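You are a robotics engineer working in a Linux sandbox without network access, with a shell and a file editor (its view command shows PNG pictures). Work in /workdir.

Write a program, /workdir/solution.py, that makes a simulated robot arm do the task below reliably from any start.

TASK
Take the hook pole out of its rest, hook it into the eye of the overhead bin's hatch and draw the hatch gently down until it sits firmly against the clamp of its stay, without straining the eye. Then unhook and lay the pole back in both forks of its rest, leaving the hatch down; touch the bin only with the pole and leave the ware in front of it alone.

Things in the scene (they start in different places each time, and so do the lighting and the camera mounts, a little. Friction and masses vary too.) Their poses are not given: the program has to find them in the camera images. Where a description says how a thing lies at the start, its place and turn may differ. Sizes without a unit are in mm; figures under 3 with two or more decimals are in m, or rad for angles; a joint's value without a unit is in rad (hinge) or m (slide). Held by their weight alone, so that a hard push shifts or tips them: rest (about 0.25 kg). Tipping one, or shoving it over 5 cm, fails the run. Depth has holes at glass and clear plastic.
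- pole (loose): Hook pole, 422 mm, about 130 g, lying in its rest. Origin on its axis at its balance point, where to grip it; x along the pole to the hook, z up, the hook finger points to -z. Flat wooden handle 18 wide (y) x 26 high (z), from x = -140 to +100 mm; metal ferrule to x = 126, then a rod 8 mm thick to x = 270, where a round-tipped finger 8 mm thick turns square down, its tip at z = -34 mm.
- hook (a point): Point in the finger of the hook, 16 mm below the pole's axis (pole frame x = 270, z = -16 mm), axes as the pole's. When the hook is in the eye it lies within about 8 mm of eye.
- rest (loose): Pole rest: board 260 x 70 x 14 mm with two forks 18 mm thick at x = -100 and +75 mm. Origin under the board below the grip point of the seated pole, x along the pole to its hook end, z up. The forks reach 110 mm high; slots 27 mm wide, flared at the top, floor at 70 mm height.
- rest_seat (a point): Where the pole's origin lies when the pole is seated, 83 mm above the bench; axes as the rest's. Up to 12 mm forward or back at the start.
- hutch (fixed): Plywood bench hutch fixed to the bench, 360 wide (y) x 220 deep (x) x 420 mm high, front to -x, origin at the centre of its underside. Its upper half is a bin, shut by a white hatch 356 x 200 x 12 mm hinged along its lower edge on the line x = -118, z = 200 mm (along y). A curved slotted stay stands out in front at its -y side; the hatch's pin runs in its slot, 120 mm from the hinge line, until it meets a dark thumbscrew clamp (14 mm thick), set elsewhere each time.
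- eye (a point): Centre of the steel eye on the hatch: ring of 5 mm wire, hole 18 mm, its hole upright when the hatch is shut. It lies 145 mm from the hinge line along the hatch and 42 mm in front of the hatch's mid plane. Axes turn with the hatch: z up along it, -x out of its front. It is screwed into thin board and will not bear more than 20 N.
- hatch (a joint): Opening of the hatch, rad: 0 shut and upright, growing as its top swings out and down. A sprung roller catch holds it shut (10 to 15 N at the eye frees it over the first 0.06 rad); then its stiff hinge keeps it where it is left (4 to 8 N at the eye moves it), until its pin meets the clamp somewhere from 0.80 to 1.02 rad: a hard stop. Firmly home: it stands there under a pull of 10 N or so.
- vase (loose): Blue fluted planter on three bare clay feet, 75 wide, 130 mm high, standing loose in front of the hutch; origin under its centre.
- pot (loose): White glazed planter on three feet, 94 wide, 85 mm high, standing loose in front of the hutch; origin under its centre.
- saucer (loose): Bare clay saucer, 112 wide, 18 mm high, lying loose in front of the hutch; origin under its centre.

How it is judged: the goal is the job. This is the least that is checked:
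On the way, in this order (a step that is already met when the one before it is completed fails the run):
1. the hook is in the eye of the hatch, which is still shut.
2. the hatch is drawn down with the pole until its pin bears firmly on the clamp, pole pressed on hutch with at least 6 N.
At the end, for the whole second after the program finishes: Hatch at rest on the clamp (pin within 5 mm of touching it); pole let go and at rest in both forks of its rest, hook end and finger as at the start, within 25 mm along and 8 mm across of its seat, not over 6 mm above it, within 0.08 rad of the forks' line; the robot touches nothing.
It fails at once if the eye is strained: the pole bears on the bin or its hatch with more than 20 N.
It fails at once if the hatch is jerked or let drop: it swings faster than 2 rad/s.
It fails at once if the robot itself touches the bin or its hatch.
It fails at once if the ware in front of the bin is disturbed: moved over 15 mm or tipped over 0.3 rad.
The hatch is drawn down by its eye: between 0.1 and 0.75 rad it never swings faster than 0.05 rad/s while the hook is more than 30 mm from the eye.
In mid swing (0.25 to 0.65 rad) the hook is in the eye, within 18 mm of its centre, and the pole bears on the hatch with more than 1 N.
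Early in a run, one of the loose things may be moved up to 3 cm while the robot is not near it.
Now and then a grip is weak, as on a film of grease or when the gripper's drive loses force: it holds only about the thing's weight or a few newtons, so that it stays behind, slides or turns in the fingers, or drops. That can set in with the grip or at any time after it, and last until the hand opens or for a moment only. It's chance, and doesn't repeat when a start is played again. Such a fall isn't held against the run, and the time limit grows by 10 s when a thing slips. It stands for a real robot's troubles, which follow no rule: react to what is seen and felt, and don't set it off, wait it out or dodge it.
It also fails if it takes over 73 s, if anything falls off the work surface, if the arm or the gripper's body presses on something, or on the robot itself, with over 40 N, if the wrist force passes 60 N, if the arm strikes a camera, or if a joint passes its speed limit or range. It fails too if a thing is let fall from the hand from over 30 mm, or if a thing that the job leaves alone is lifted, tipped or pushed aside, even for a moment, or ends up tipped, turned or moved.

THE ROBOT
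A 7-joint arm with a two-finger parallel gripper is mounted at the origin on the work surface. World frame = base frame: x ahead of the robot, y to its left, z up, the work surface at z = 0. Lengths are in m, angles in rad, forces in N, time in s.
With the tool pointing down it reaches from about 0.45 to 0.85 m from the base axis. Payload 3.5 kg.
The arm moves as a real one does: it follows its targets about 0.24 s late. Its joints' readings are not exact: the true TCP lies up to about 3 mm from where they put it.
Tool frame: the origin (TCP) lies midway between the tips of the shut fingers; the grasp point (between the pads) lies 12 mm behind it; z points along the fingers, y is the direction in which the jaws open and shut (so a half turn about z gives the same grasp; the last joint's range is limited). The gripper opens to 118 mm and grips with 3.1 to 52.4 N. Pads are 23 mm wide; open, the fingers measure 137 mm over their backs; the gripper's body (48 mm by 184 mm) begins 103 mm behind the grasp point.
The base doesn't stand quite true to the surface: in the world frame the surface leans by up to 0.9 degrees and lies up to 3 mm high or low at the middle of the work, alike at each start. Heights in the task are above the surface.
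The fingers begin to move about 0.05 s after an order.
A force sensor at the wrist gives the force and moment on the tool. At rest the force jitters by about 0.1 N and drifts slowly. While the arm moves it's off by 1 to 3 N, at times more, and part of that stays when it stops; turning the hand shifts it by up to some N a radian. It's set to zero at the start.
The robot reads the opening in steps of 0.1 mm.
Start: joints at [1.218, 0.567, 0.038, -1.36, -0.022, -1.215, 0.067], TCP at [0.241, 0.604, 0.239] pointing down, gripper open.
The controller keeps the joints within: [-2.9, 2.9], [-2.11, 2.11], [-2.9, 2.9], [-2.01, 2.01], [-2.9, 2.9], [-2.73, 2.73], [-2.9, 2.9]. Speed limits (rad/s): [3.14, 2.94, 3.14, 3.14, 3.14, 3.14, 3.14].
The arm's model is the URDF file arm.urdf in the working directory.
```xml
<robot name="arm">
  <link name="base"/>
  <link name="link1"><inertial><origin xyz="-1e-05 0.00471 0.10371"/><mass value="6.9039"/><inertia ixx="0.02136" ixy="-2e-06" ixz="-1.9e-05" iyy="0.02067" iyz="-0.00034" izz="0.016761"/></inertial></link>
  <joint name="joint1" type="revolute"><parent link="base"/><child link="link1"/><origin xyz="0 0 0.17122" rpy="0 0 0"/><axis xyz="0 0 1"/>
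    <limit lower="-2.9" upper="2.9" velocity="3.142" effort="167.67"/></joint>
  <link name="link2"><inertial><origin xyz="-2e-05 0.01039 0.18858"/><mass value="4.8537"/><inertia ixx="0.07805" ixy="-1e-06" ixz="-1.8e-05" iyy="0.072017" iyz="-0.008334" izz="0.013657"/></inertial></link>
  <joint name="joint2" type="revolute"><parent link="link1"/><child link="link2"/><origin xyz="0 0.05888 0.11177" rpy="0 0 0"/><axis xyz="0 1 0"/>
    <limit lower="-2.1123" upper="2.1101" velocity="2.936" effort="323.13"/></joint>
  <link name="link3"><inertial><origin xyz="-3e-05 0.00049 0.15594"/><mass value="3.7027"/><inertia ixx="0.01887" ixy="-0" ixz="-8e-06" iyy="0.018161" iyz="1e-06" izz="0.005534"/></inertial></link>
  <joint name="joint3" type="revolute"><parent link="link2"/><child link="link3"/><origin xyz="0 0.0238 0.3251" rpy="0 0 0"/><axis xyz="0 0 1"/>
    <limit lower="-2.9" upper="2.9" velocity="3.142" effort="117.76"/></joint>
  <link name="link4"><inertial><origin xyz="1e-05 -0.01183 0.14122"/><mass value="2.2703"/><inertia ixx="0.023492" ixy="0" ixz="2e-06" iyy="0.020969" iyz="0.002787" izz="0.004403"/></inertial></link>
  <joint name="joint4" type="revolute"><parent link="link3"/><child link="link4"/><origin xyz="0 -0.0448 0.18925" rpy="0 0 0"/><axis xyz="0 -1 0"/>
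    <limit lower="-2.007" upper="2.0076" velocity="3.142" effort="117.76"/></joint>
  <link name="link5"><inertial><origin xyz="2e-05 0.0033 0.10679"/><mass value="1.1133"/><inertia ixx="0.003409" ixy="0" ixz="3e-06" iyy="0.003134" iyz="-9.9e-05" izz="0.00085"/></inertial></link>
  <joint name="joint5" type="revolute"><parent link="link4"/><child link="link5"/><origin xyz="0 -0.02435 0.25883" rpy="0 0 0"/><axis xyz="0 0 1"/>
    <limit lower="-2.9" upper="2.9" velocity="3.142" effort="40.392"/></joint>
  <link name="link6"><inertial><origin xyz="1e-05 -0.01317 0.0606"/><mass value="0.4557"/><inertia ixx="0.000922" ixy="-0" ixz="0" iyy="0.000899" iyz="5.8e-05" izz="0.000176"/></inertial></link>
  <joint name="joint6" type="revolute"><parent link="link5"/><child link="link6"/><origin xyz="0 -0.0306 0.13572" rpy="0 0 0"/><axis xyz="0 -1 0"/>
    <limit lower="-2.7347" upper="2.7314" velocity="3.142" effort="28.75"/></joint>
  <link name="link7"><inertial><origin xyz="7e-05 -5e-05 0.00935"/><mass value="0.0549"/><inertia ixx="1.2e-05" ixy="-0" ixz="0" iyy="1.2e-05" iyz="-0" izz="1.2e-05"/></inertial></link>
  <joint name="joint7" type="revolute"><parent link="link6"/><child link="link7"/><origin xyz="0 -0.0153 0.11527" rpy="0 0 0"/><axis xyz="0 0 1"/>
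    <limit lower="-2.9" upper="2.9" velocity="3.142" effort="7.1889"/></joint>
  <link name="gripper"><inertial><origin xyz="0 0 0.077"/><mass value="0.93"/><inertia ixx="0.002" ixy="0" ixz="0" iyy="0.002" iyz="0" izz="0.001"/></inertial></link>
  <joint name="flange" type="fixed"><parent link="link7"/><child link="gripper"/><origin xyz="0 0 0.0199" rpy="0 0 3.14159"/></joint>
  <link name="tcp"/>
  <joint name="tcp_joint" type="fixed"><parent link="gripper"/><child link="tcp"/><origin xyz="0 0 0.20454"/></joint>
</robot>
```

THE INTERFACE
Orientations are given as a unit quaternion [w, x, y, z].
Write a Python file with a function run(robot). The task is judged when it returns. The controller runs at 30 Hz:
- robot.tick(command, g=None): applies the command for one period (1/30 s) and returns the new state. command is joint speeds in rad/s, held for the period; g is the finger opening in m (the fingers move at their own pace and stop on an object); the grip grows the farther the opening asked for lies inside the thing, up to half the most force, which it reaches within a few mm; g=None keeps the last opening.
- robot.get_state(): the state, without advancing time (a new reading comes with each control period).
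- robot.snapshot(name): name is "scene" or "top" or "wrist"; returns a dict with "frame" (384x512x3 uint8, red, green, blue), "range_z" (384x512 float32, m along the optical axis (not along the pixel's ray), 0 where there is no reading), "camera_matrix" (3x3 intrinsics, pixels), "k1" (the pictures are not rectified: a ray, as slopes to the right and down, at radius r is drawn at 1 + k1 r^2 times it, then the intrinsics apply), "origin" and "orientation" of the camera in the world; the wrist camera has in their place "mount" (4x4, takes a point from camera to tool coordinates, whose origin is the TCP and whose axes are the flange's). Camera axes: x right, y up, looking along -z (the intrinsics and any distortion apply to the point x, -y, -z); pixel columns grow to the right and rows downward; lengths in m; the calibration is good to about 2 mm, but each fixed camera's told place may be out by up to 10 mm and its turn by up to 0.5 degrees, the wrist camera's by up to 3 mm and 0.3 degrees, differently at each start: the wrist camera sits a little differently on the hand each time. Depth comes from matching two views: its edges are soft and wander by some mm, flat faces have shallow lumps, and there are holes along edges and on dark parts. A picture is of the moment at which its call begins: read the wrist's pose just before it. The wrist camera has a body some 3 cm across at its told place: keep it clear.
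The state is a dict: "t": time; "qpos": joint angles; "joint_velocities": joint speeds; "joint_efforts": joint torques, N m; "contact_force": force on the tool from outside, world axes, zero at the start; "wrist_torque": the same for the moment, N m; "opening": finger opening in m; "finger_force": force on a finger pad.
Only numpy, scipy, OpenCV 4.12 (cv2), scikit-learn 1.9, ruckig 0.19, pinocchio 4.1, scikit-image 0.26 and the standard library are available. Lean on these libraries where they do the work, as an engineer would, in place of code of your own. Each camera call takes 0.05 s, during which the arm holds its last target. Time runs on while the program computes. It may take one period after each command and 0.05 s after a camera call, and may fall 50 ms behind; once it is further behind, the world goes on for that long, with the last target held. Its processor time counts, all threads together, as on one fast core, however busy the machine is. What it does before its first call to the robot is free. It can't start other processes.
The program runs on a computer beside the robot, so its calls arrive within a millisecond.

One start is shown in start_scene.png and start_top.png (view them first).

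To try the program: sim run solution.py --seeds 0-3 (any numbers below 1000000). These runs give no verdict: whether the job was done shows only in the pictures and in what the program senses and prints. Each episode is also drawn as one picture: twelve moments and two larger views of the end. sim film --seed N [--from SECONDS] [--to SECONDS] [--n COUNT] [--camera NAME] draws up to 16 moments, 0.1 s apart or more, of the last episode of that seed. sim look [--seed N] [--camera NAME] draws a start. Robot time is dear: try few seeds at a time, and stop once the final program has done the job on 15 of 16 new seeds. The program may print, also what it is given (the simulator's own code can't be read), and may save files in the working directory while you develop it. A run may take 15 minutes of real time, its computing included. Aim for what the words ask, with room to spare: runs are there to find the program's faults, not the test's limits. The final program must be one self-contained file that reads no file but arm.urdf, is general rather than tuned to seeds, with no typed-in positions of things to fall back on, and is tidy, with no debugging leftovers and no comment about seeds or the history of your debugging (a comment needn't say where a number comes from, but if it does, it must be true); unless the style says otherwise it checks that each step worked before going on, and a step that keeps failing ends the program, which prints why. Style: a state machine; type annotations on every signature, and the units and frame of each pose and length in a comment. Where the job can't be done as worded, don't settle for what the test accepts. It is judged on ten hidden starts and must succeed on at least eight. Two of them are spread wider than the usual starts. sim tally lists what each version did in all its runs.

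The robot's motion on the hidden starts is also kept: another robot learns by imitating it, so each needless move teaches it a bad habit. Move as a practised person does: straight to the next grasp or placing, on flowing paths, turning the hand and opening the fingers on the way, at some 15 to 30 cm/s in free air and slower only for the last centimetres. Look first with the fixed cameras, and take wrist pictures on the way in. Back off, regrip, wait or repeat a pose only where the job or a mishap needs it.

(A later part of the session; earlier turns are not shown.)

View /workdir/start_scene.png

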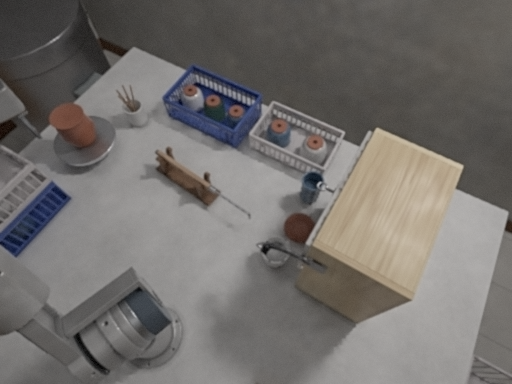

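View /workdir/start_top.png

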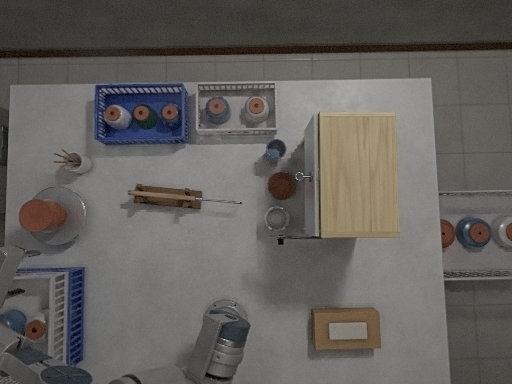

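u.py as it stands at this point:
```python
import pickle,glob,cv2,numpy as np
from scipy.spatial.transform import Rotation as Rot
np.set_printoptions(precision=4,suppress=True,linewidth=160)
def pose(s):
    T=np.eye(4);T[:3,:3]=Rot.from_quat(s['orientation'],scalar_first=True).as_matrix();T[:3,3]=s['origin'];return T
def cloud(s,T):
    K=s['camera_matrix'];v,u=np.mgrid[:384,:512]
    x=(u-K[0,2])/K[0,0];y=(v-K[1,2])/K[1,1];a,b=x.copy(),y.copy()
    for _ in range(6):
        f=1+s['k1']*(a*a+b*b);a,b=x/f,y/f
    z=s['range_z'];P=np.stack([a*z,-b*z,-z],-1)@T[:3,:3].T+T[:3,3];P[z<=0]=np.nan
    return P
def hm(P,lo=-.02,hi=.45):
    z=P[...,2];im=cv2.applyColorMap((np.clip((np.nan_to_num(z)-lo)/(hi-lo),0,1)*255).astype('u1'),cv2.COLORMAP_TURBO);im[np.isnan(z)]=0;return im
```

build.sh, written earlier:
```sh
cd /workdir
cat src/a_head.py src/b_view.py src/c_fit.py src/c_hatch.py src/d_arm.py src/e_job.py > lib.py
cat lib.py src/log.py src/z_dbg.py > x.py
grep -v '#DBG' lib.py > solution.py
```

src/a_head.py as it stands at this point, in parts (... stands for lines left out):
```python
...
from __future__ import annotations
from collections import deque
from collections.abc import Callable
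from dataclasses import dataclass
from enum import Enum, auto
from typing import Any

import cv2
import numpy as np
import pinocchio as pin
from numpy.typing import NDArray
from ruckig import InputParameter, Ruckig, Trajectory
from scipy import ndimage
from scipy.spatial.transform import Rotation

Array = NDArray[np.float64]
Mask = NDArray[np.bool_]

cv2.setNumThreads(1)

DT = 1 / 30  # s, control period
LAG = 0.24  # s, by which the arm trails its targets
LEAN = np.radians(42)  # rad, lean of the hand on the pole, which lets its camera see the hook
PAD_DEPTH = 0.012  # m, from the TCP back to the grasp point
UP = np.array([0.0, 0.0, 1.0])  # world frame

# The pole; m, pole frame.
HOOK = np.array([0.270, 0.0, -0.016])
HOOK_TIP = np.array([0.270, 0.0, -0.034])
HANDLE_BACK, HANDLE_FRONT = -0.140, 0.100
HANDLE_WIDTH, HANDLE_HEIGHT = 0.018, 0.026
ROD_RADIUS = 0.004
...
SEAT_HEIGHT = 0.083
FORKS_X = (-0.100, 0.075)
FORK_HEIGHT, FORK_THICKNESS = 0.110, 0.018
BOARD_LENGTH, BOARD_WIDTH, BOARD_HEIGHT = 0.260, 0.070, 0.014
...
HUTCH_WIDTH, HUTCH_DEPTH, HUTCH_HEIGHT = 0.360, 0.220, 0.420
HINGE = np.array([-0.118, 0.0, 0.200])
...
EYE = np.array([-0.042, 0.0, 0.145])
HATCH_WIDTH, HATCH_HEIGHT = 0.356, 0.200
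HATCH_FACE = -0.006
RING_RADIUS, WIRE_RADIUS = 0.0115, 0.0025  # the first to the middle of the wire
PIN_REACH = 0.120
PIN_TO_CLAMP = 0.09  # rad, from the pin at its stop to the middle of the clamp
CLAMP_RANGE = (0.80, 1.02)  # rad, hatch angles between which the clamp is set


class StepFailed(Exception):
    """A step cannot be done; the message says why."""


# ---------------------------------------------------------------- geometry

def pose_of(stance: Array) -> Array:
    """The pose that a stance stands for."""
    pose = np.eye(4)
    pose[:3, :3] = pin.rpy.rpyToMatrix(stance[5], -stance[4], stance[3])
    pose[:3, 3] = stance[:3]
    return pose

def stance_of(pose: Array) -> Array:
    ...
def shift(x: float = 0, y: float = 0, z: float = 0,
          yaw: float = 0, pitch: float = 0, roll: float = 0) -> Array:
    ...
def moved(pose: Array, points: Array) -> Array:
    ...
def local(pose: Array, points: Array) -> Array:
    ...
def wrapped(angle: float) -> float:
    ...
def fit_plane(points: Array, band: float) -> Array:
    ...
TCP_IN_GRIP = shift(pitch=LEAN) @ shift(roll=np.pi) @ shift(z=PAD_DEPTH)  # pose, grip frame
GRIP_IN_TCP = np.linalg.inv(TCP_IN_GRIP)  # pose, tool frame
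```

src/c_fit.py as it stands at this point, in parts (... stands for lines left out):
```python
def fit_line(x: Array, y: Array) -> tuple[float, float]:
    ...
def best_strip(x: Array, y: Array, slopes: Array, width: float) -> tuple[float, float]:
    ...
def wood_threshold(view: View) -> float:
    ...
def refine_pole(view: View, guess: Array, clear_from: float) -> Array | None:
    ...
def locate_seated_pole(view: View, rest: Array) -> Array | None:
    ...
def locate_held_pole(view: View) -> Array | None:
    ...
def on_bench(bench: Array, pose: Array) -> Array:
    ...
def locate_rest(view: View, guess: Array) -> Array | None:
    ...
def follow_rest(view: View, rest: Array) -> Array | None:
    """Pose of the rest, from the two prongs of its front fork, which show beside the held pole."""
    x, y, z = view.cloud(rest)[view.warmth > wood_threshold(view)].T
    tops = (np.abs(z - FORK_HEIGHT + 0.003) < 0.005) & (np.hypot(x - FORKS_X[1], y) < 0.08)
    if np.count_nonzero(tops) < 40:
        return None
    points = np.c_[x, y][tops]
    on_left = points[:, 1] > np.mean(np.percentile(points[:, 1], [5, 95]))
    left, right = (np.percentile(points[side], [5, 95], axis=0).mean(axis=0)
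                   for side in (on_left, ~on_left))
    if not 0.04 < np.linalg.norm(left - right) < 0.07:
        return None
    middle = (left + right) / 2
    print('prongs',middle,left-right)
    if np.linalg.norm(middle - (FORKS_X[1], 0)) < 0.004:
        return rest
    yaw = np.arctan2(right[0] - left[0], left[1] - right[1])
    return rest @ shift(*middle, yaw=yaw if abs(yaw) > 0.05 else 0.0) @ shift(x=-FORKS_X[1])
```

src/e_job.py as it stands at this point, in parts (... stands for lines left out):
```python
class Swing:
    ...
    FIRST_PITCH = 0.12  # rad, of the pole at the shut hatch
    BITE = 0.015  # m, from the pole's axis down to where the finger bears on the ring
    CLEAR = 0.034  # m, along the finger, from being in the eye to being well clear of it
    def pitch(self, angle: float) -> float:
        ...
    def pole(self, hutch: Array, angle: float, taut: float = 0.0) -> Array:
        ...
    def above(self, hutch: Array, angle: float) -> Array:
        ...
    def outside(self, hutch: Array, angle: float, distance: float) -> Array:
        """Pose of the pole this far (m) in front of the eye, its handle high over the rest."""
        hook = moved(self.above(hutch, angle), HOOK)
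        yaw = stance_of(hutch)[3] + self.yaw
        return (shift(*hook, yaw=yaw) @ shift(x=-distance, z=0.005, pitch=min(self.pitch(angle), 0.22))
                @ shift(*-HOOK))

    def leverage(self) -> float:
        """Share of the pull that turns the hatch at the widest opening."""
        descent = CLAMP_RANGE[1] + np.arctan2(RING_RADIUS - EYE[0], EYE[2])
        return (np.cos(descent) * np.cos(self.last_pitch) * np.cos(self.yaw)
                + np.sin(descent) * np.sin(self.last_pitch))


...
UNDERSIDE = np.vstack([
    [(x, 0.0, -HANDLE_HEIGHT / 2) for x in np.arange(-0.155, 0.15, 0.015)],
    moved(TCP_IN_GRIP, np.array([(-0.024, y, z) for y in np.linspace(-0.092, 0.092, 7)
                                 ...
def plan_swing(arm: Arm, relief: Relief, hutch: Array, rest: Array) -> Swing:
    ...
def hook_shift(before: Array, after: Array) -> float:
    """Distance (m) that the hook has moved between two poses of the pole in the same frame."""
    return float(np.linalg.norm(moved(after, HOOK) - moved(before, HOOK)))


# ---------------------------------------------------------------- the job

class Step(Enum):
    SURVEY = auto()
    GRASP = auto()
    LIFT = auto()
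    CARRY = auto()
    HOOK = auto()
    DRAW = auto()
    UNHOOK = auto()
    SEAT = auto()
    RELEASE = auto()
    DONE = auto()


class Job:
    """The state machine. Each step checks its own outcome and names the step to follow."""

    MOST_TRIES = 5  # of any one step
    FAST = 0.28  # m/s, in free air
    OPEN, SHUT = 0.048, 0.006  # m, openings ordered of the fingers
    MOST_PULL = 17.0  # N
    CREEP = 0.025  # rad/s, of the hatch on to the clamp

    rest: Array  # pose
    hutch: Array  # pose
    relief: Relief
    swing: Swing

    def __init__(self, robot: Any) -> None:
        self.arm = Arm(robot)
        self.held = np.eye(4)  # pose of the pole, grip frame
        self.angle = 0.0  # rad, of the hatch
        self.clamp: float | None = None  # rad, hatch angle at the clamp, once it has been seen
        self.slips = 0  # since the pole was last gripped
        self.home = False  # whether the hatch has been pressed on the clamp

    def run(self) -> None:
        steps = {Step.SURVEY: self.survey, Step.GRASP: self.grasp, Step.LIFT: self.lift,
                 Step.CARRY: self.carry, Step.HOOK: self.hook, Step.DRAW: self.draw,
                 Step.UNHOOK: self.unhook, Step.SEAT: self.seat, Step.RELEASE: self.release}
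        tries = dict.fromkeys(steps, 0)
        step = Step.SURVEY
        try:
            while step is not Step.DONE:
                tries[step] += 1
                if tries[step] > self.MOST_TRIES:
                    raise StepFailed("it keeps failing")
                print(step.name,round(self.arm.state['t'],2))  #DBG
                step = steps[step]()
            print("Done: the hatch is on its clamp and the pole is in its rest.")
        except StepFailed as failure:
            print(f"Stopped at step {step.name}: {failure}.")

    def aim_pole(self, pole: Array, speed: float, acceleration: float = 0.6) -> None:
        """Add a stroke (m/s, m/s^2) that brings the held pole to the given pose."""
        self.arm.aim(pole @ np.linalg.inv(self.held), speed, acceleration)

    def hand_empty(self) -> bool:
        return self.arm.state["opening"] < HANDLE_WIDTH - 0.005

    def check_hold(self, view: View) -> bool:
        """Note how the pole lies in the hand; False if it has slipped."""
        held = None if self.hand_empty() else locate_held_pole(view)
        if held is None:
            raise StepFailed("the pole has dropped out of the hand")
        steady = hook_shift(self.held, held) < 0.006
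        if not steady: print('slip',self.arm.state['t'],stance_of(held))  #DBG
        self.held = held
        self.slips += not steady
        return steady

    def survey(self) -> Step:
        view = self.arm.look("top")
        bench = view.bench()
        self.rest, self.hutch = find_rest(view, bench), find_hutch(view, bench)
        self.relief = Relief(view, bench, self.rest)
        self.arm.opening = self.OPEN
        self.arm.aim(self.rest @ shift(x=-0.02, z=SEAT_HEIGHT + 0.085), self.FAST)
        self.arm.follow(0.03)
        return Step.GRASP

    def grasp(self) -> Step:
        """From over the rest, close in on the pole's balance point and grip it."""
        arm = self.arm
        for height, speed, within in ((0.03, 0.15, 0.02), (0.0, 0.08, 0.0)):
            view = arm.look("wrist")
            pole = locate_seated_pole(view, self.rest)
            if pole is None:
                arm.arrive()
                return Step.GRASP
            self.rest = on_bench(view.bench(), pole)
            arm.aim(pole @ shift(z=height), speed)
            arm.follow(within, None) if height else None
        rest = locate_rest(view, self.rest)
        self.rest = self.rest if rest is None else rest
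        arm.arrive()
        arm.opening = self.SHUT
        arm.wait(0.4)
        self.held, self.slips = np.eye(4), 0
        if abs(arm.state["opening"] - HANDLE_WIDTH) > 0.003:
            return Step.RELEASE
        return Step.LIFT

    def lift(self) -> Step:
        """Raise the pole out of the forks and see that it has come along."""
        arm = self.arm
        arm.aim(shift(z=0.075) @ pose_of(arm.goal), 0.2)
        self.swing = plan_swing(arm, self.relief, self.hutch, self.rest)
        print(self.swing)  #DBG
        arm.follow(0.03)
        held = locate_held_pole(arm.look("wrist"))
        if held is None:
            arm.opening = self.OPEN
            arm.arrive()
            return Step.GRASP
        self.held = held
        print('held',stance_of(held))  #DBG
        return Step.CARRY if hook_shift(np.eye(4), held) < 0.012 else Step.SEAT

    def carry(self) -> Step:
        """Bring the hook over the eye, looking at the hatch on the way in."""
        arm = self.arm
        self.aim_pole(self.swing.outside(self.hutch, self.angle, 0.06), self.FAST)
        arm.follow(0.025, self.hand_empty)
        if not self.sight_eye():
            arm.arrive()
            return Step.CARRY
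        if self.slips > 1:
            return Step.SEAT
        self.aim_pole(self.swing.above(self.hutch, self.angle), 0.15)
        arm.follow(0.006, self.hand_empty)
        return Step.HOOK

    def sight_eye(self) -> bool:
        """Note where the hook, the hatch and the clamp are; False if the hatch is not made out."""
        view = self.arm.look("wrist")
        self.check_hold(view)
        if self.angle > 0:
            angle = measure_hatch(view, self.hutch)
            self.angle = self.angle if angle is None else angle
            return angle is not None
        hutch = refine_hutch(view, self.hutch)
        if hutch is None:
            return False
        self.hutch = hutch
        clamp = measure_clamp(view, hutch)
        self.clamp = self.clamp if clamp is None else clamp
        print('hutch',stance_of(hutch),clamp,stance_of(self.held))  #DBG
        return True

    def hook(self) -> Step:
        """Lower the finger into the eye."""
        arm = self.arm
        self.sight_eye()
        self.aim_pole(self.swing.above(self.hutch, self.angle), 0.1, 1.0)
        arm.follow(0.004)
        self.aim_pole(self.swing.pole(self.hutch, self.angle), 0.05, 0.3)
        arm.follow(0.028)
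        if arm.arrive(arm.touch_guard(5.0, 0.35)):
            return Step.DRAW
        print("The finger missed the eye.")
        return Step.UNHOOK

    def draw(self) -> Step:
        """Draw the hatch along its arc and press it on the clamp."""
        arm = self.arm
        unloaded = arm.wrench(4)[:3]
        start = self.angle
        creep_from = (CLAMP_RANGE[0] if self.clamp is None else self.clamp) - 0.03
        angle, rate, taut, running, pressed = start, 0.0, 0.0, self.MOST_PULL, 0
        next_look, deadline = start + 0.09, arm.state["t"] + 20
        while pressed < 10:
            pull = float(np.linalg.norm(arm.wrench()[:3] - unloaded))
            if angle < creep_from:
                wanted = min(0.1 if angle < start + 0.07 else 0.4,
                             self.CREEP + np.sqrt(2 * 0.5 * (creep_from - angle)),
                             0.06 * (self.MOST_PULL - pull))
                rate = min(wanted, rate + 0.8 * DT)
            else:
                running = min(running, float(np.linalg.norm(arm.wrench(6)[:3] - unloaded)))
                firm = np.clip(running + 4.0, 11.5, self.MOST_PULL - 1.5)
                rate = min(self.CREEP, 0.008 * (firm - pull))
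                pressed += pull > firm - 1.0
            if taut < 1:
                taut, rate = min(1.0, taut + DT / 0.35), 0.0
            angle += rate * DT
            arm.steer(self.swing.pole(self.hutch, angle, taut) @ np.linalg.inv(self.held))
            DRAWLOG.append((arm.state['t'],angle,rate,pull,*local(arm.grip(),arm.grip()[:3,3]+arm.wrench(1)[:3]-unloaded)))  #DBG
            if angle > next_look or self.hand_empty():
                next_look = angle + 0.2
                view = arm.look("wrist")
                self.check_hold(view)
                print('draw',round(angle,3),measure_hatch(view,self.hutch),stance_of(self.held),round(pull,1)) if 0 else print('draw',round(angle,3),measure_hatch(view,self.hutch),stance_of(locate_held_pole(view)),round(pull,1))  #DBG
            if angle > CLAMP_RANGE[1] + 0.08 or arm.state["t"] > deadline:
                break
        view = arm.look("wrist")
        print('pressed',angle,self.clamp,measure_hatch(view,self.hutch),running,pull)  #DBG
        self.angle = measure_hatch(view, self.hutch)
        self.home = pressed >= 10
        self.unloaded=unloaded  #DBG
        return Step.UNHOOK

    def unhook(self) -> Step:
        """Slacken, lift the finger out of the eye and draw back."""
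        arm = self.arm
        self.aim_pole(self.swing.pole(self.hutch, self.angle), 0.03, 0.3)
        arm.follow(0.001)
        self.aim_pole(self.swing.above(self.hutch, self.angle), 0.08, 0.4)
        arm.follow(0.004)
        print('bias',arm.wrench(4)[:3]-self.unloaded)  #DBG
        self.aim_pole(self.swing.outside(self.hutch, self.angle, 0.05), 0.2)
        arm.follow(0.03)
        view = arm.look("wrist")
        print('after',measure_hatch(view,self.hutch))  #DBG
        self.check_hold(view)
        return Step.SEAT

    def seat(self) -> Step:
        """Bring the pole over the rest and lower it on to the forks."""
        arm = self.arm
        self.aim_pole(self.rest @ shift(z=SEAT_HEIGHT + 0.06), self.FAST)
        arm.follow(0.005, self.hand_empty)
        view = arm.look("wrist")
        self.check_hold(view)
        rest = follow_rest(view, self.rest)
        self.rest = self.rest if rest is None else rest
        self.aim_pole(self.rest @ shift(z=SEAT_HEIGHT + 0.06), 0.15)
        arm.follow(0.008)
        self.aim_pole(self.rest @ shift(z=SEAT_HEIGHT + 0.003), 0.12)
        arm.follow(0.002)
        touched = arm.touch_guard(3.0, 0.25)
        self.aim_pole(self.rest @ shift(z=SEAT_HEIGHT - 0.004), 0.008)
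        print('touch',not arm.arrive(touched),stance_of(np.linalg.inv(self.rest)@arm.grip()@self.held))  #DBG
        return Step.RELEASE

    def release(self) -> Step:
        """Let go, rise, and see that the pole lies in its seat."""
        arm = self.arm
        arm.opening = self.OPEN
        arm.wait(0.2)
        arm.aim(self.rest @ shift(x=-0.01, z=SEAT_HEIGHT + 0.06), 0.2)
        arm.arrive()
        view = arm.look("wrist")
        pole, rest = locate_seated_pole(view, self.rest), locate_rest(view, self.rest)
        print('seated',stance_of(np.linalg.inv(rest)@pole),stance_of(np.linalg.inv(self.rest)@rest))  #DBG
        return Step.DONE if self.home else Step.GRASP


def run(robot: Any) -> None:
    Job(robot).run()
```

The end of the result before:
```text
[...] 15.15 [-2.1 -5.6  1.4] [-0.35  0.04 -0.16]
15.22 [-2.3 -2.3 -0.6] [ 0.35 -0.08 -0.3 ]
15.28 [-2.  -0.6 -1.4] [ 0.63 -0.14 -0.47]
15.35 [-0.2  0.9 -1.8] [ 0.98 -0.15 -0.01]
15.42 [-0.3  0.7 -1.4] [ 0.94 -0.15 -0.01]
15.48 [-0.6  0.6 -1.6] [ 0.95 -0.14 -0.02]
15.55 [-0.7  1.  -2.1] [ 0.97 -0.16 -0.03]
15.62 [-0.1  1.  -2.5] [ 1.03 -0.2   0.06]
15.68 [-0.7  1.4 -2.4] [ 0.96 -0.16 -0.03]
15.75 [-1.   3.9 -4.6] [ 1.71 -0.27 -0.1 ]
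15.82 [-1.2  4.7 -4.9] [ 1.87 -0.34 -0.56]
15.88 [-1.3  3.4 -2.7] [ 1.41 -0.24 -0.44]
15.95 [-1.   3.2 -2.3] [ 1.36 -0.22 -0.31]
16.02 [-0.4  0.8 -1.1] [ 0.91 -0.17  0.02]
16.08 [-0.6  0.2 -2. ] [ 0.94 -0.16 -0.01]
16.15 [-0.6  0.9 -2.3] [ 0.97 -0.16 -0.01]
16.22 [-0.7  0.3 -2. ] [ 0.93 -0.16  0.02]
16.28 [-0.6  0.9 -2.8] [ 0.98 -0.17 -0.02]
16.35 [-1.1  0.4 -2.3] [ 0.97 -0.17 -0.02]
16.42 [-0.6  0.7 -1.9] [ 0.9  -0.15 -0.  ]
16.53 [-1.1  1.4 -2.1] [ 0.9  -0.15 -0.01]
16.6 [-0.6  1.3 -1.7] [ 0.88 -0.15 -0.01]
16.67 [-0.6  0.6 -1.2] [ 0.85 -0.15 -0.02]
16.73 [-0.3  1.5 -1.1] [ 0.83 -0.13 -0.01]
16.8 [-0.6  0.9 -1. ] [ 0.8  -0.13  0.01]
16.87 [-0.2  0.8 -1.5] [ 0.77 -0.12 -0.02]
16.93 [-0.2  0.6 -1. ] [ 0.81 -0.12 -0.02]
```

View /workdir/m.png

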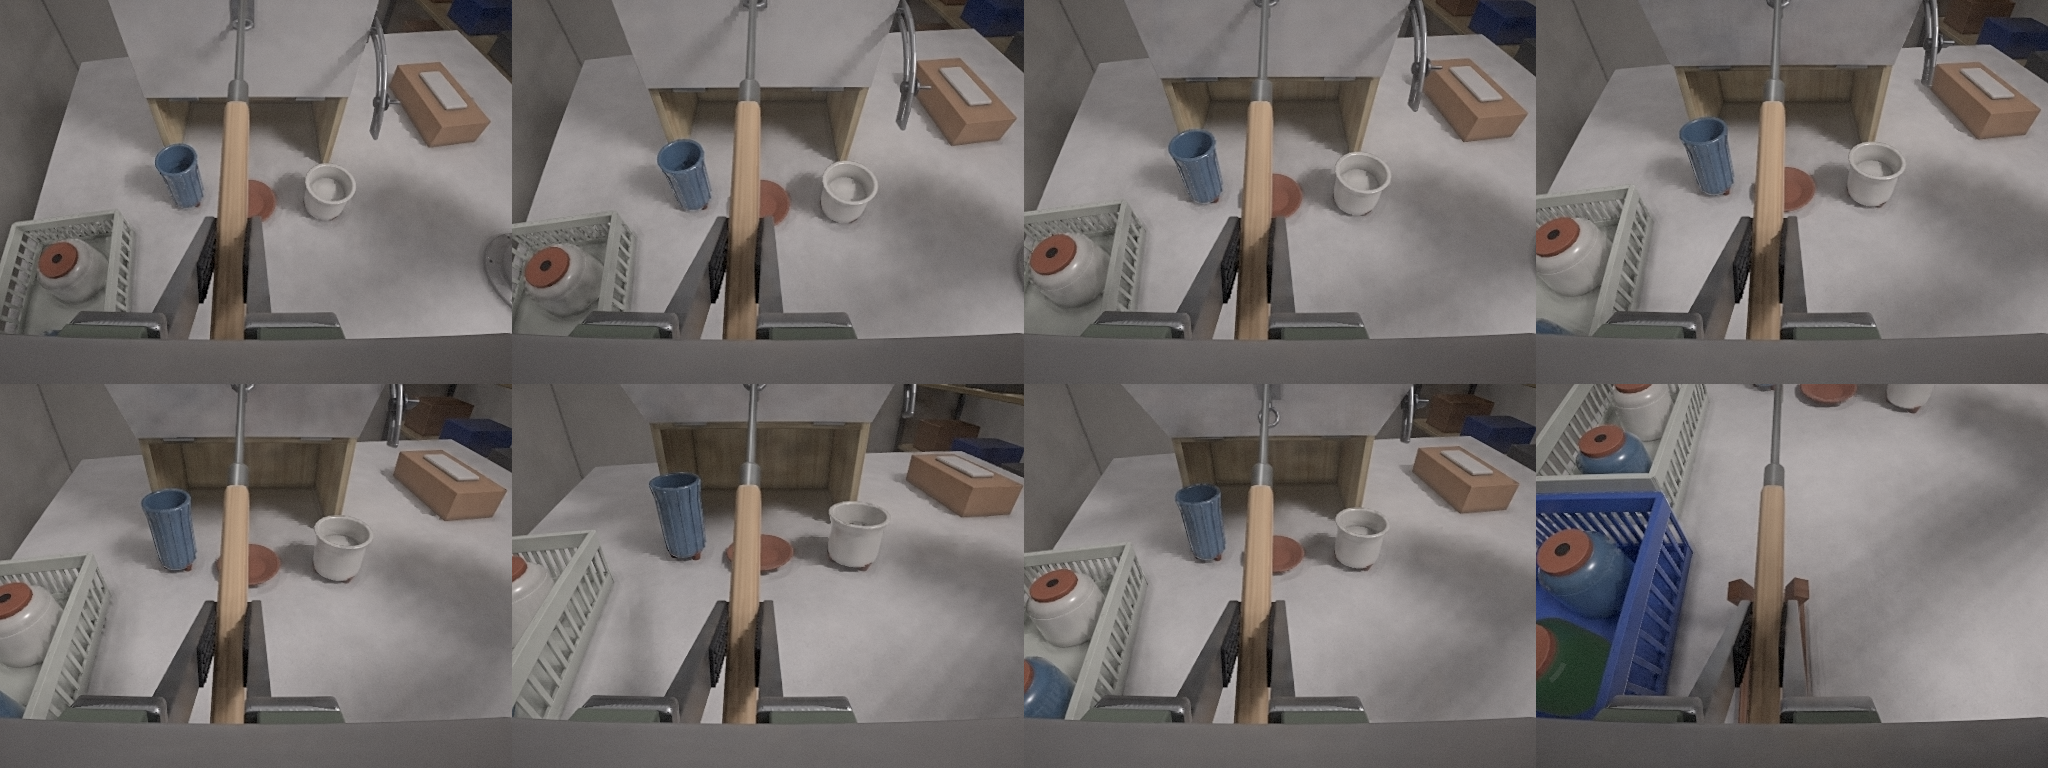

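```bash
cd /workdir; cat > t8.py <<'E'
from u import *
from lib import *
from scipy.spatial import cKDTree
K=Kinematics()
ims=[]
for f in sorted(glob.glob('d/x[12]*')):
    L,S=pickle.load(open(f,'rb'))
    v=View(S[0][2],np.eye(4));r0=find_rest(v,v.bench())
    W=[View(x,K.tcp(st['qpos'])) for n,st,x in S if n=='wrist']
    for v in (W[3:5] if 'x1' in f else W[1:2]):
        p=locate_seated_pole(v,r0)
        g=grid(p,np.arange(.29,.08,-.0003),np.arange(.02,-.02,-.0003),0)
        im=np.nan_to_num(v.sample(v.colour,g))[...,::-1].astype('u1').copy()
        # silhouette of the rod end: sphere r=4 at x=.27, seen obliquely
        c=local(p,v.camera[:3,3]);el=np.arctan2(c[2],.27-c[0]);xs=.27+.004/np.sin(el)
        cv2.line(im,(0,int((.29-xs)/.0003)),(45,int((.29-xs)/.0003)),(0,0,255));ims.append(im)
cv2.imwrite('m.png',np.hstack(ims))
hand=np.array([(x,y,z) for x in(-.012,.012) for y in(-1,1) for z in (0,-.03,-.06,-.1)])
for f in sorted(glob.glob('d/start*')):
    d=pickle.load(open(f,'rb'));T0=K.tcp(d['s']['qpos'])
    v=View(d['top'],T0);r0=find_rest(v,v.bench());w=View(d['wrist'],T0)
    P=np.vstack([v.cloud(np.eye(4)).reshape(-1,3),w.cloud(np.eye(4)).reshape(-1,3)]);P=P[(P[:,2]>.05)&(P[:,2]<.3)]
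    l=local(T0,P);P=P[~((abs(l[:,0])<.04)&(abs(l[:,1])<.11)&(l[:,2]<.022))]
    a=stance_of(T0@GRIP_IN_TCP);b=stance_of(r0@shift(x=-.02,z=.168));tr=cKDTree(P);o=[]
    for s in np.linspace(0,1,12):
        T=pose_of(a+(b-a)*s)@TCP_IN_GRIP;h=hand.copy();h[:,1]*=.069 if s<.05 else .034
        dd,i=tr.query(moved(T,h),k=8);o.append(dd[:,-1].min())
    m=(P[:,0]<.32)&(P[:,0]>.1)&(P[:,1]>.45)
    print(np.array(o).round(3),np.percentile(P[m,2],[90,97]))
E
python3 t8.py
```

View /workdir/m.png

```text
[0.029 0.021 0.031 0.017 0.041 0.038 0.044 0.073 0.078 0.072 0.066 0.067] [0.2229 0.2264]
[0.03  0.02  0.023 0.031 0.039 0.059 0.082 0.112 0.084 0.069 0.065 0.067] [0.2261 0.2292]
[0.032 0.023 0.032 0.016 0.04  0.049 0.058 0.072 0.084 0.064 0.065 0.065] [0.225  0.2282]
[0.034 0.023 0.025 0.03  0.038 0.041 0.064 0.094 0.085 0.067 0.064 0.064] [0.2256 0.2287]
[0.036 0.015 0.022 0.034 0.041 0.043 0.051 0.055 0.044 0.061 0.066 0.064] [0.2215 0.2246]
[0.033 0.017 0.035 0.028 0.042 0.028 0.038 0.063 0.066 0.062 0.067 0.067] [0.2217 0.2248]
[0.034 0.017 0.027 0.031 0.036 0.045 0.062 0.074 0.071 0.059 0.063 0.054] [0.2265 0.2299]
[0.037 0.019 0.032 0.028 0.037 0.057 0.07  0.097 0.079 0.06  0.069 0.065] [0.224  0.2272]
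```

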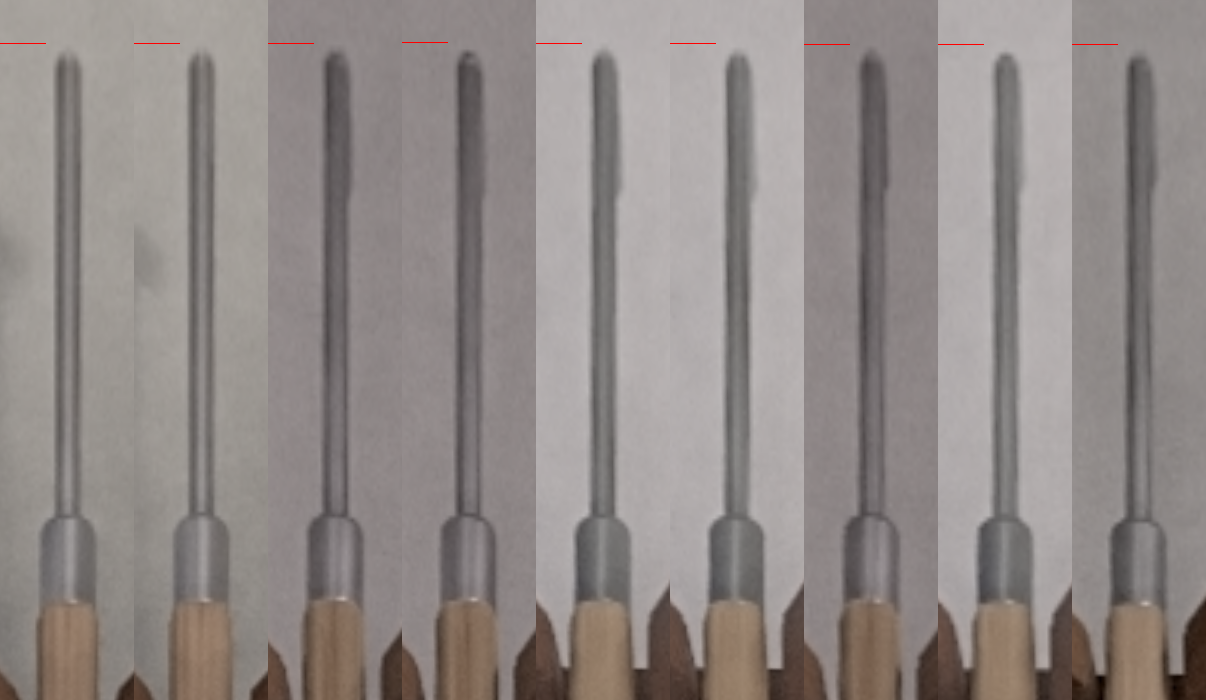

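```bash
cd /workdir; python3 - <<'E'
s=open('src/a_head.py').read()
s=s.replace("from scipy import ndimage\n","from scipy import ndimage\nfrom scipy.optimize import brentq\n")
s=s.replace('''says why."""
''','''says why."""


class PoleLost(Exception):
    """The pole is no longer in the hand."""
''')
open('src/a_head.py','w').write(s)
s=open('src/c_fit.py').read()
s=s.replace("    print('prongs',middle,left-right)\n","    print('prongs',middle,left-right)  #DBG\n")
open('src/c_fit.py','w').write(s)
s=open('src/e_job.py').read()
s=s.replace('''    def leverage(self)''','''    def angle_at(self, hutch: Array, pole: Array) -> float:
        """Hatch angle (rad) at which the pole, in the given pose, would bear on the ring."""
        def ahead(angle: float) -> float:
            return local(pole, moved(self.pole(hutch, angle, 1.0), HOOK))[0] - HOOK[0]

        least, most = -0.3, CLAMP_RANGE[1] + 0.3
        return brentq(ahead, least, most, xtol=1e-4) if ahead(least) * ahead(most) < 0 else np.inf

    def leverage(self)''')
s=s[:s.index('class Step(Enum)')]+'''class Step(Enum):
    SURVEY = auto()
    GRASP = auto()
    LIFT = auto()
    CARRY = auto()
    HOOK = auto()
    DRAW = auto()
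    PRESS = auto()
    CATCH_UP = auto()
    UNHOOK = auto()
    SEAT = auto()
    RELEASE = auto()
    RECOVER = auto()
    DONE = auto()


class Job:
    """The state machine. Each step checks its own outcome and names the step to follow."""

    MOST_TRIES = 6  # of any one step
    FAST = 0.28  # m/s, in free air
    OPEN, SHUT = 0.048, 0.006  # m, openings ordered of the fingers
    MOST_PULL = 16.5  # N
    CREEP = 0.03  # rad/s, of the hatch on to the clamp

    rest: Array  # pose
    hutch: Array  # pose
    relief: Relief
    swing: Swing

    def __init__(self, robot: Any) -> None:
        self.arm = Arm(robot)
        self.held = np.eye(4)  # pose of the pole, grip frame
        self.angle = 0.0  # rad, of the hatch
        self.clamp: float | None = None  # rad, hatch angle at the clamp, once it has been seen
        self.unloaded = np.zeros(6)  # N and N m, world axes: the reading with the hook slack
        self.slips = 0  # since the pole was last gripped
        self.home = False  # whether the hatch has been pressed on the clamp

    def run(self) -> None:
        tries = dict.fromkeys(Step, 0)
        step = Step.SURVEY
        try:
            while step is not Step.DONE:
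                tries[step] += 1
                if tries[step] > self.MOST_TRIES:
                    raise StepFailed("it keeps failing")
                print(step.name,round(self.arm.state['t'],2),end='; ')  #DBG
                try:
                    step = getattr(self, step.name.lower())()
                except PoleLost:
                    print("The pole has left the hand.")
                    step = Step.RECOVER
            print("Done: the hatch is on its clamp and the pole is in its rest.")
        except StepFailed as failure:
            print(f"Stopped at step {step.name}: {failure}.")

    # ---- shared by the steps

    def pole(self) -> Array:
        """Pose of the held pole."""
        return self.arm.grip() @ self.held

    def aim_pole(self, pole: Array, speed: float, acceleration: float = 0.6) -> None:
        """Add a stroke (m/s, m/s^2) that brings the held pole to the given pose."""
        self.arm.aim(pole @ np.linalg.inv(self.held), speed, acceleration)

    def hand_empty(self) -> bool:
        return self.arm.state["opening"] < HANDLE_WIDTH - 0.005

    def bear(self, within: float) -> None:
        """Carry the pole on until the target is within this distance (m) of the goal."""
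        if not self.arm.follow(within, self.hand_empty):
            raise PoleLost

    def held_in(self, view: View) -> Array:
        """Pose of the pole in the grip frame, as this picture shows it."""
        held = None if self.hand_empty() else locate_held_pole(view)
        if held is None:
            raise PoleLost
        return held

    def note_hold(self, view: View) -> None:
        """Note how the pole lies in the hand, and count it if it has slipped."""
        held = self.held_in(view)
        if hook_shift(self.held, held) > SLIP:
            print("The pole has slipped in the fingers.")
            print('slip',self.arm.state['t'],stance_of(held),self.arm.state['finger_force'])  #DBG
            self.slips += 1
        self.held = held

    def needs_new_grip(self) -> bool:
        """Whether the grip keeps slipping, or has left the pole too far askew to work with."""
        x, _, z, _, pitch, _ = np.abs(stance_of(self.held))
        return self.slips > 1 or x > 0.025 or z > 0.008 or pitch > 0.12

    def sight_eye(self) -> bool:
        """Note where the hook, the hatch and the clamp are; False if the hatch is not made out."""
        view = self.arm.look("wrist")
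        self.note_hold(view)
        if self.angle > 0:
            angle = measure_hatch(view, self.hutch)
            self.angle = self.angle if angle is None else angle
            return angle is not None
        hutch = refine_hutch(view, self.hutch)
        if hutch is None:
            return False
        self.hutch = hutch
        self.clamp = measure_clamp(view, hutch) or self.clamp
        return True

    def pull(self, periods: int = 2) -> float:
        """Force (N) on the hook, averaged over the last periods."""
        return float(np.linalg.norm((self.arm.wrench(periods) - self.unloaded)[:3]))

    def lead(self, angle: float, taut: float = 1.0) -> None:
        """Send the hook to this hatch angle (rad) for one period, giving way to a push from aside."""
        twist = (self.arm.wrench() - self.unloaded)[5]
        self.hutch = self.hutch @ shift(y=0.0015 * twist * DT)
        self.arm.steer(self.swing.pole(self.hutch, angle, taut) @ np.linalg.inv(self.held))
        DRAWLOG.append((self.arm.state['t'],angle,twist,self.pull(),*local(self.arm.grip(),self.arm.grip()[:3,3]+(self.arm.wrench(1)-self.unloaded)[:3])))  #DBG
        if self.hand_empty():
            raise PoleLost

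    def hatch_follows(self) -> bool:
        """Whether a picture shows the pole unmoved in the hand and the eye on its hook."""
        view = self.arm.look("wrist")
        angle = measure_hatch(view, self.hutch)
        LOOKLOG.append(np.nan if angle is None else angle-self.swing.angle_at(self.hutch, self.pole()))  #DBG
        return (hook_shift(self.held, self.held_in(view)) < SLIP
                and (angle is None or self.swing.angle_at(self.hutch, self.pole()) < angle + 0.08))

    # ---- the steps

    def survey(self) -> Step:
        """Find the rest and the hutch from above, and set off in an arc over the clutter."""
        arm = self.arm
        view = arm.look("top")
        bench = view.bench()
        self.rest, self.hutch = find_rest(view, bench), find_hutch(view, bench)
        self.relief = Relief(view, bench, self.rest)
        arm.opening = self.OPEN
        arm.aim(shift(z=0.04) @ arm.grip(), 0.15)
        arm.aim(self.rest @ shift(x=-0.02, z=SEAT_HEIGHT + 0.085), self.FAST)
        arm.follow(0.03)
        return Step.GRASP

    def grasp(self) -> Step:
        """From over the rest, close in on the pole's balance point and grip it."""
        arm = self.arm
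        for height, speed, within in ((0.03, 0.15, 0.02), (0.0, 0.08, np.inf)):
            view = arm.look("wrist")
            pole = locate_seated_pole(view, self.rest)
            if pole is None:
                return Step.RECOVER
            arm.aim(pole @ shift(z=height), speed)
            self.rest = on_bench(view.bench(), pole)
            arm.follow(within)
        rest = locate_rest(view, self.rest)
        self.rest = self.rest if rest is None else rest
        arm.arrive()
        arm.opening = self.SHUT
        arm.wait(0.4)
        self.held, self.slips = np.eye(4), 0
        return Step.LIFT if abs(arm.state["opening"] - HANDLE_WIDTH) < 0.003 else Step.RELEASE

    def lift(self) -> Step:
        """Raise the pole out of the forks and see that it has come along."""
        arm = self.arm
        arm.aim(shift(z=0.075) @ pose_of(arm.goal), 0.2)
        self.bear(0.03)
        self.held = self.held_in(arm.look("wrist"))
        print('held',stance_of(self.held),arm.state['finger_force'])  #DBG
        if self.needs_new_grip():
            print("The pole has not come up with the hand.")
            arm.halt()
            return Step.SEAT
        return Step.SEAT if self.home else Step.CARRY

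    def carry(self) -> Step:
        """Bring the hook over the eye, looking at the hatch on the way in."""
        self.swing = plan_swing(self.arm, self.relief, self.hutch, self.rest)
        print(round(self.swing.yaw,2),round(self.swing.last_pitch,2))  #DBG
        self.aim_pole(self.swing.outside(self.hutch, self.angle, 0.06), self.FAST)
        self.bear(0.02)
        if not self.sight_eye():
            self.arm.arrive()
            return Step.CARRY
        if self.needs_new_grip():
            return Step.SEAT
        self.aim_pole(self.swing.above(self.hutch, self.angle), 0.15)
        self.bear(0.006)
        return Step.HOOK

    def hook(self) -> Step:
        """Lower the finger into the eye."""
        arm = self.arm
        self.sight_eye()
        if self.needs_new_grip():
            return Step.UNHOOK
        self.aim_pole(self.swing.above(self.hutch, self.angle), 0.1, 1.0)
        self.bear(0.004)
        self.aim_pole(self.swing.pole(self.hutch, self.angle), 0.05, 0.3)
        self.bear(0.028)
        if arm.arrive(arm.touch_guard(5.0, 0.5)):
            self.unloaded = arm.wrench(4)
            return Step.DRAW
        print("The finger has missed the eye.")
        self.aim_pole(self.swing.above(self.hutch, self.angle), 0.08)
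        arm.arrive()
        return Step.HOOK

    def draw(self) -> Step:
        """Take up the slack, ease the hatch off its catch and draw it to just short of the clamp."""
        for taut in np.linspace(0.1, 1.0, 8):
            self.lead(self.angle, taut)
        eased = self.angle + 0.08
        end = (self.clamp or CLAMP_RANGE[0]) - 0.02
        rate, periods = 0.1, 0
        while self.angle < end:
            rate = min(0.1 if self.angle < eased else 0.35, rate + 0.8 * DT,
                       self.CREEP + np.sqrt(end - self.angle), 0.06 * (self.MOST_PULL - self.pull()))
            self.angle += rate * DT
            self.lead(self.angle)
            periods += 1
            if periods % 10 == 0 and not self.hatch_follows():
                return Step.CATCH_UP
            if periods * DT > 10:
                print("The hatch is too stiff to draw without straining the eye.")
                return Step.UNHOOK
        return Step.PRESS

    def press(self) -> Step:
        """Creep on until the pull has risen, over what moves the hatch, to a firm and steady one."""
        running, firm_periods, periods = self.MOST_PULL, 0, 0
        while firm_periods < 9:
            running = min(running, self.pull(6))
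            shortfall = np.clip(running + 4.0, 11.5, self.MOST_PULL - 1.0) - self.pull()
            firm_periods = firm_periods + 1 if shortfall < 1.5 else 0
            self.angle += min(self.CREEP, 0.008 * shortfall) * DT
            self.lead(self.angle)
            periods += 1
            if periods % 20 == 0 and not self.hatch_follows():
                return Step.CATCH_UP
            if self.angle > CLAMP_RANGE[1] + 0.1 or periods * DT > 15:
                return Step.CATCH_UP
        if not self.hatch_follows():
            return Step.CATCH_UP
        self.angle = self.swing.angle_at(self.hutch, self.pole())
        self.home = self.angle > (self.clamp or CLAMP_RANGE[0]) - 0.05
        print('pressed',np.array([self.angle,self.clamp or 0,running,self.pull(),max(d[3] for d in DRAWLOG)]),np.array(LOOKLOG).round(3))  #DBG
        return Step.UNHOOK

    def catch_up(self) -> Step:
        """The hatch has not followed the hand: stop, see how things stand and go on from there."""
        arm = self.arm
        arm.halt()
        arm.wait(LAG)
        view = arm.look("wrist")
        self.note_hold(view)
        by_hook = self.swing.angle_at(self.hutch, self.pole())
        seen = measure_hatch(view, self.hutch)
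        self.angle = by_hook if seen is None else seen
        if not np.isfinite(self.angle):
            raise StepFailed("the hatch is not to be seen")
        hooked = hook_shift(self.pole(), self.swing.pole(self.hutch, self.angle, 1.0)) < 0.014
        print('catch',by_hook,seen,hooked,stance_of(np.linalg.inv(self.swing.pole(self.hutch, self.angle, 1.0))@self.pole()))  #DBG
        if self.angle < 0.015:
            self.angle = 0.0
        elif hooked:
            self.angle = by_hook
        if not hooked or self.needs_new_grip():
            return Step.UNHOOK
        self.aim_pole(self.swing.pole(self.hutch, self.angle), 0.05, 0.3)
        self.bear(0.0)
        return Step.DRAW

    def unhook(self) -> Step:
        """Slacken, lift the finger out of the eye, draw back and see that the hatch has stayed."""
        arm = self.arm
        if hook_shift(self.pole(), self.swing.pole(self.hutch, self.angle)) < 0.02:
            self.aim_pole(self.swing.pole(self.hutch, self.angle, 0.2), 0.03, 0.3)
            self.bear(0.001)
        UNH.append(arm.state['t'])  #DBG
        self.aim_pole(self.swing.above(self.hutch, self.angle), 0.08, 0.4)
        self.bear(0.003)
        self.aim_pole(self.swing.outside(self.hutch, self.angle, 0.05), 0.2)
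        self.bear(0.03)
        view = arm.look("wrist")
        self.note_hold(view)
        seen = measure_hatch(view, self.hutch)
        print('after',seen)  #DBG
        if self.home and seen is not None and seen < self.angle - 0.06:
            print("The hatch has come off its clamp.")
            self.home, self.angle = False, seen
        return Step.SEAT if self.home or self.needs_new_grip() else Step.CARRY

    def seat(self) -> Step:
        """Bring the pole over the rest and lower it until it is felt to lie in the forks."""
        arm = self.arm
        _, aside, height = local(self.rest, self.pole()[:3, 3])
        if height > FORK_HEIGHT or abs(aside) > 0.01:
            over_rest = shift(z=SEAT_HEIGHT + 0.06)
            self.aim_pole(self.rest @ over_rest, self.FAST)
            self.bear(0.005)
            view = arm.look("wrist")
            self.note_hold(view)
            rest = follow_rest(view, self.rest)
            self.rest = self.rest if rest is None else rest
            self.aim_pole(self.rest @ over_rest, 0.15)
            self.bear(0.008)
        self.aim_pole(self.rest @ shift(z=SEAT_HEIGHT + 0.002), 0.12)
        if arm.follow(0.002, arm.touch_guard(6.0, 0.6)):
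            self.aim_pole(self.rest @ shift(z=SEAT_HEIGHT - 0.004), 0.008)
            arm.arrive(arm.touch_guard(3.0, 0.25))
        print('touch',stance_of(np.linalg.inv(self.rest)@self.pole()))  #DBG
        return Step.RELEASE

    def release(self) -> Step:
        """Let go, rise, and see that the pole lies in its seat."""
        arm = self.arm
        arm.opening = self.OPEN
        arm.wait(0.15)
        arm.aim(self.rest @ shift(z=SEAT_HEIGHT + 0.06), 0.2)
        arm.arrive()
        view = arm.look("wrist")
        pole, rest = locate_seated_pole(view, self.rest), locate_rest(view, self.rest)
        if pole is None:
            return Step.RECOVER
        self.rest = self.rest if rest is None else rest
        x, y, z, yaw, pitch, _ = stance_of(np.linalg.inv(self.rest) @ pole)
        print('seated',np.array([x,y,z,yaw,pitch]))  #DBG
        seated = np.all(np.abs([x, y, z - SEAT_HEIGHT, yaw, pitch]) < (0.02, 0.007, 0.004, 0.06, 0.03))
        return Step.DONE if seated and self.home else Step.GRASP

    def recover(self) -> Step:
        """The pole is not where it should be: look for it from over the rest."""
        arm = self.arm
        arm.halt()
        arm.opening = self.OPEN
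        arm.wait(0.5)  #DBG
        arm.look('top');arm.look('scene');arm.look('wrist')  #DBG
        arm.aim(self.rest @ shift(x=-0.02, z=SEAT_HEIGHT + 0.1), self.FAST)
        arm.arrive()
        if locate_seated_pole(arm.look("wrist"), self.rest) is None:
            arm.look('top');arm.look('scene')  #DBG
            raise StepFailed("the pole has fallen outside its rest")
        return Step.GRASP


def run(robot: Any) -> None:
    Job(robot).run()
'''
open('src/e_job.py','w').write(s)
s=open('src/a_head.py').read()
s=s.replace("UP = np.array([0.0, 0.0, 1.0])  # world frame\n","SLIP = 0.004  # m, shift of the hook in the grip frame that counts as a slip\n")
open('src/a_head.py','w').write(s)
E
cat > src/z_dbg.py <<'E'
DRAWLOG=[];LOOKLOG=[];UNH=[]
def run(robot):
    robot=Rec(robot)
    try: Job(robot).run()
    finally:
        for t in UNH:
            M=np.array([l[2]['wrist_torque'] for l in robot.L if t+.35<l[2]['t']<t+1.3])
            if len(M):print('unhook dM',np.abs(M-np.median(M,0)).max(0).round(2),end=' ')
        t=np.array([l[2]['t'] for l in robot.L]);print('gap',np.diff(t).max().round(3),end=' ')
        robot.S.append(('log',DRAWLOG,None));robot.save('r')
E
sh build.sh; sim run x.py --seeds 2-7 | grep -v drawn
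```

```text
seed 2: ran (22.23 s, 0.05 s of it while the program computed)
  peaks (forces smoothed over 0.04 s; joint_speed as a share of its limit): {'wrist_N': 12.54, 'joint_speed': 0.53}
  printed:
    SURVEY 0.0; GRASP 2.15; LIFT 4.18; held [ 0.0005 -0.0004 -0.001  -0.0037 -0.0016  0.    ] 26.196480095386505
    CARRY 4.72; 0.0 0.5
    HOOK 7.35; DRAW 8.67; PRESS 12.87; pressed [ 0.9289  0.9171  2.269  12.4548 12.4548] [ 0.007 -0.021 -0.022 -0.023 -0.028 -0.032 -0.037 -0.043 -0.044 -0.053 -0.056 -0.06  -0.062 -0.061]
    UNHOOK 15.02; after 0.8998461391966138
    SEAT 16.67; prongs [0.0751 0.    ] [0.0001 0.0513]
    touch [-0.0005  0.0003  0.0838  0.0002 -0.001   0.0014]
    RELEASE 19.63; seated [-0.0007 -0.0008  0.0833 -0.0077 -0.002 ]
    Done: the hatch is on its clamp and the pole is in its rest.
    unhook dM [0.52 0.06 0.77] gap 0.133 saved d/r_33635371.pkl
seed 3: ran (20.38 s)
  peaks (forces smoothed over 0.04 s; joint_speed as a share of its limit): {'wrist_N': 11.83, 'joint_speed': 0.56}
  printed:
    SURVEY 0.0; GRASP 2.05; LIFT 4.02; held [ 0.0015  0.0001 -0.0007 -0.0015 -0.0003 -0.    ] 26.18302434682846
    CARRY 4.55; 0.15 0.5
    HOOK 6.65; DRAW 7.97; PRESS 11.85; pressed [ 0.8265  0.8234  2.7103 11.5708 11.5708] [ 0.005 -0.015 -0.015 -0.015 -0.016 -0.015 -0.016 -0.017 -0.017 -0.017 -0.02  -0.019]
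    UNHOOK 13.65; after 0.8158860831477366
    SEAT 15.27; prongs [ 0.0751 -0.0007] [0.0001 0.0525]
    touch [-0.0003  0.0005  0.0829  0.0003 -0.0008  0.0014]
    RELEASE 17.8; seated [-0.0013 -0.0002  0.0826  0.0024 -0.0022]
    Done: the hatch is on its clamp and the pole is in its rest.
    unhook dM [0.45 0.08 0.77] gap 0.083 saved d/r_33540921.pkl
seed 4: ran (21.03 s)
  peaks (forces smoothed over 0.04 s; joint_speed as a share of its limit): {'wrist_N': 11.45, 'joint_speed': 0.62}
  printed:
    SURVEY 0.0; GRASP 1.95; LIFT 3.88; held [ 0.0005  0.     -0.0006 -0.0006  0.0009  0.    ] 26.17958575487137
    CARRY 4.42; -0.1 0.5
    HOOK 6.75; DRAW 8.07; PRESS 12.33; pressed [ 0.9454  0.9344  4.7966 13.2275 13.2275] [ 0.014 -0.026 -0.026 -0.027 -0.028 -0.03  -0.034 -0.037 -0.039 -0.045 -0.047 -0.049 -0.051]
    UNHOOK 14.1; after 0.918230866666185
    SEAT 15.72; prongs [0.0751 0.0001] [0.0005 0.055 ]
    touch [-0.001   0.0002  0.0831  0.0014 -0.0008  0.0013]
    RELEASE 18.45; seated [-0.0012  0.      0.0828  0.0162 -0.0025]
    Done: the hatch is on its clamp and the pole is in its rest.
    unhook dM [1.38 0.22 0.16] gap 0.083 saved d/r_33557440.pkl
seed 5: ran (20.98 s)
  peaks (forces smoothed over 0.04 s; joint_speed as a share of its limit): {'wrist_N': 12.45, 'joint_speed': 0.56}
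  printed:
    SURVEY 0.0; GRASP 2.22; LIFT 4.18; held [-0.0005 -0.0009 -0.0003 -0.001  -0.0004  0.    ] 26.198344230651855
    CARRY 4.72; 0.1 0.5
    HOOK 7.05; DRAW 8.37; PRESS 12.25; pressed [ 0.8229  0.8217  2.0342 12.704  12.704 ] [ 0.01  -0.024 -0.023 -0.025 -0.029 -0.033 -0.035 -0.04  -0.048 -0.051 -0.052 -0.056]
    UNHOOK 14.05; after 0.787627103076053
    SEAT 15.67; touch [-0.0006  0.0002  0.0837  0.0007 -0.0012  0.0011]
    RELEASE 18.43; seated [-0.0004  0.0001  0.0832 -0.0084 -0.0027]
    Done: the hatch is on its clamp and the pole is in its rest.
    unhook dM [0.05 0.03 0.05] gap 0.083 saved d/r_33555595.pkl
seed 6: ran (21.15 s)
  peaks (forces smoothed over 0.04 s; joint_speed as a share of its limit): {'wrist_N': 12.66, 'joint_speed': 0.58}
  printed:
    SURVEY 0.0; GRASP 2.02; LIFT 3.92; held [ 0.0005 -0.0011 -0.0007  0.0012  0.0006 -0.    ] 26.188685595989227
    CARRY 4.45; 0.0 0.45
    The pole has slipped in the fingers.
    slip 6.1 [-0.0002 -0.0009 -0.0032  0.0011 -0.0242  0.    ] 26.199961602687836
    HOOK 6.72; DRAW 8.03; PRESS 12.58; pressed [ 1.0293  1.0234  2.2511 12.37   12.37  ] [ 0.008 -0.016 -0.016 -0.018 -0.019 -0.02  -0.022 -0.023 -0.024 -0.025 -0.027 -0.03  -0.03  -0.033]
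    UNHOOK 14.38; after 1.0095549432253932
    SEAT 16.0; prongs [ 0.0749 -0.0019] [0.0004 0.0508]
    touch [-0.0007  0.0003  0.0832  0.001  -0.001   0.0014]
    RELEASE 18.57; seated [-0.0009  0.0002  0.0829  0.002  -0.002 ]
    Done: the hatch is on its clamp and the pole is in its rest.
    unhook dM [1.79 0.04 0.34] gap 0.083 saved d/r_33877669.pkl
seed 7: ran (24.7 s)
  peaks (forces smoothed over 0.04 s; joint_speed as a share of its limit): {'wrist_N': 42.37, 'joint_speed': 0.56}
  printed:
    SURVEY 0.0; GRASP 2.05; LIFT 3.95; held [-0.001   0.0007 -0.0139  0.0025 -0.0004 -0.    ] 4.0054189413785934
    The pole has not come up with the hand.
    SEAT 4.48; touch [-0.0034 -0.0008  0.0982  0.0027 -0.0048 -0.0015]
    RELEASE 4.8; seated [-0.003   0.0042  0.083  -0.0002 -0.0018]
    GRASP 5.87; LIFT 7.62; held [ 0.0005  0.0007 -0.0003  0.      0.      0.    ] 26.18962436914444
    CARRY 8.15; 0.25 0.45
    HOOK 10.25; DRAW 11.57; PRESS 15.55; pressed [ 0.8798  0.8591  2.0565 12.2547 12.2547] [ 0.015 -0.025 -0.025 -0.025 -0.029 -0.029 -0.034 -0.037 -0.039 -0.044 -0.046 -0.049 -0.05 ]
    UNHOOK 18.0; after 0.8495686048278653
    SEAT 19.58; touch [-0.0005  0.0004  0.0834  0.0006 -0.0008  0.0015]
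    RELEASE 22.12; seated [-0.0005 -0.0012  0.083  -0.007  -0.0025]
    Done: the hatch is on its clamp and the pole is in its rest.
    unhook dM [0.26 0.01 0.18] gap 0.133 saved d/r_34037460.pkl
6 run
```

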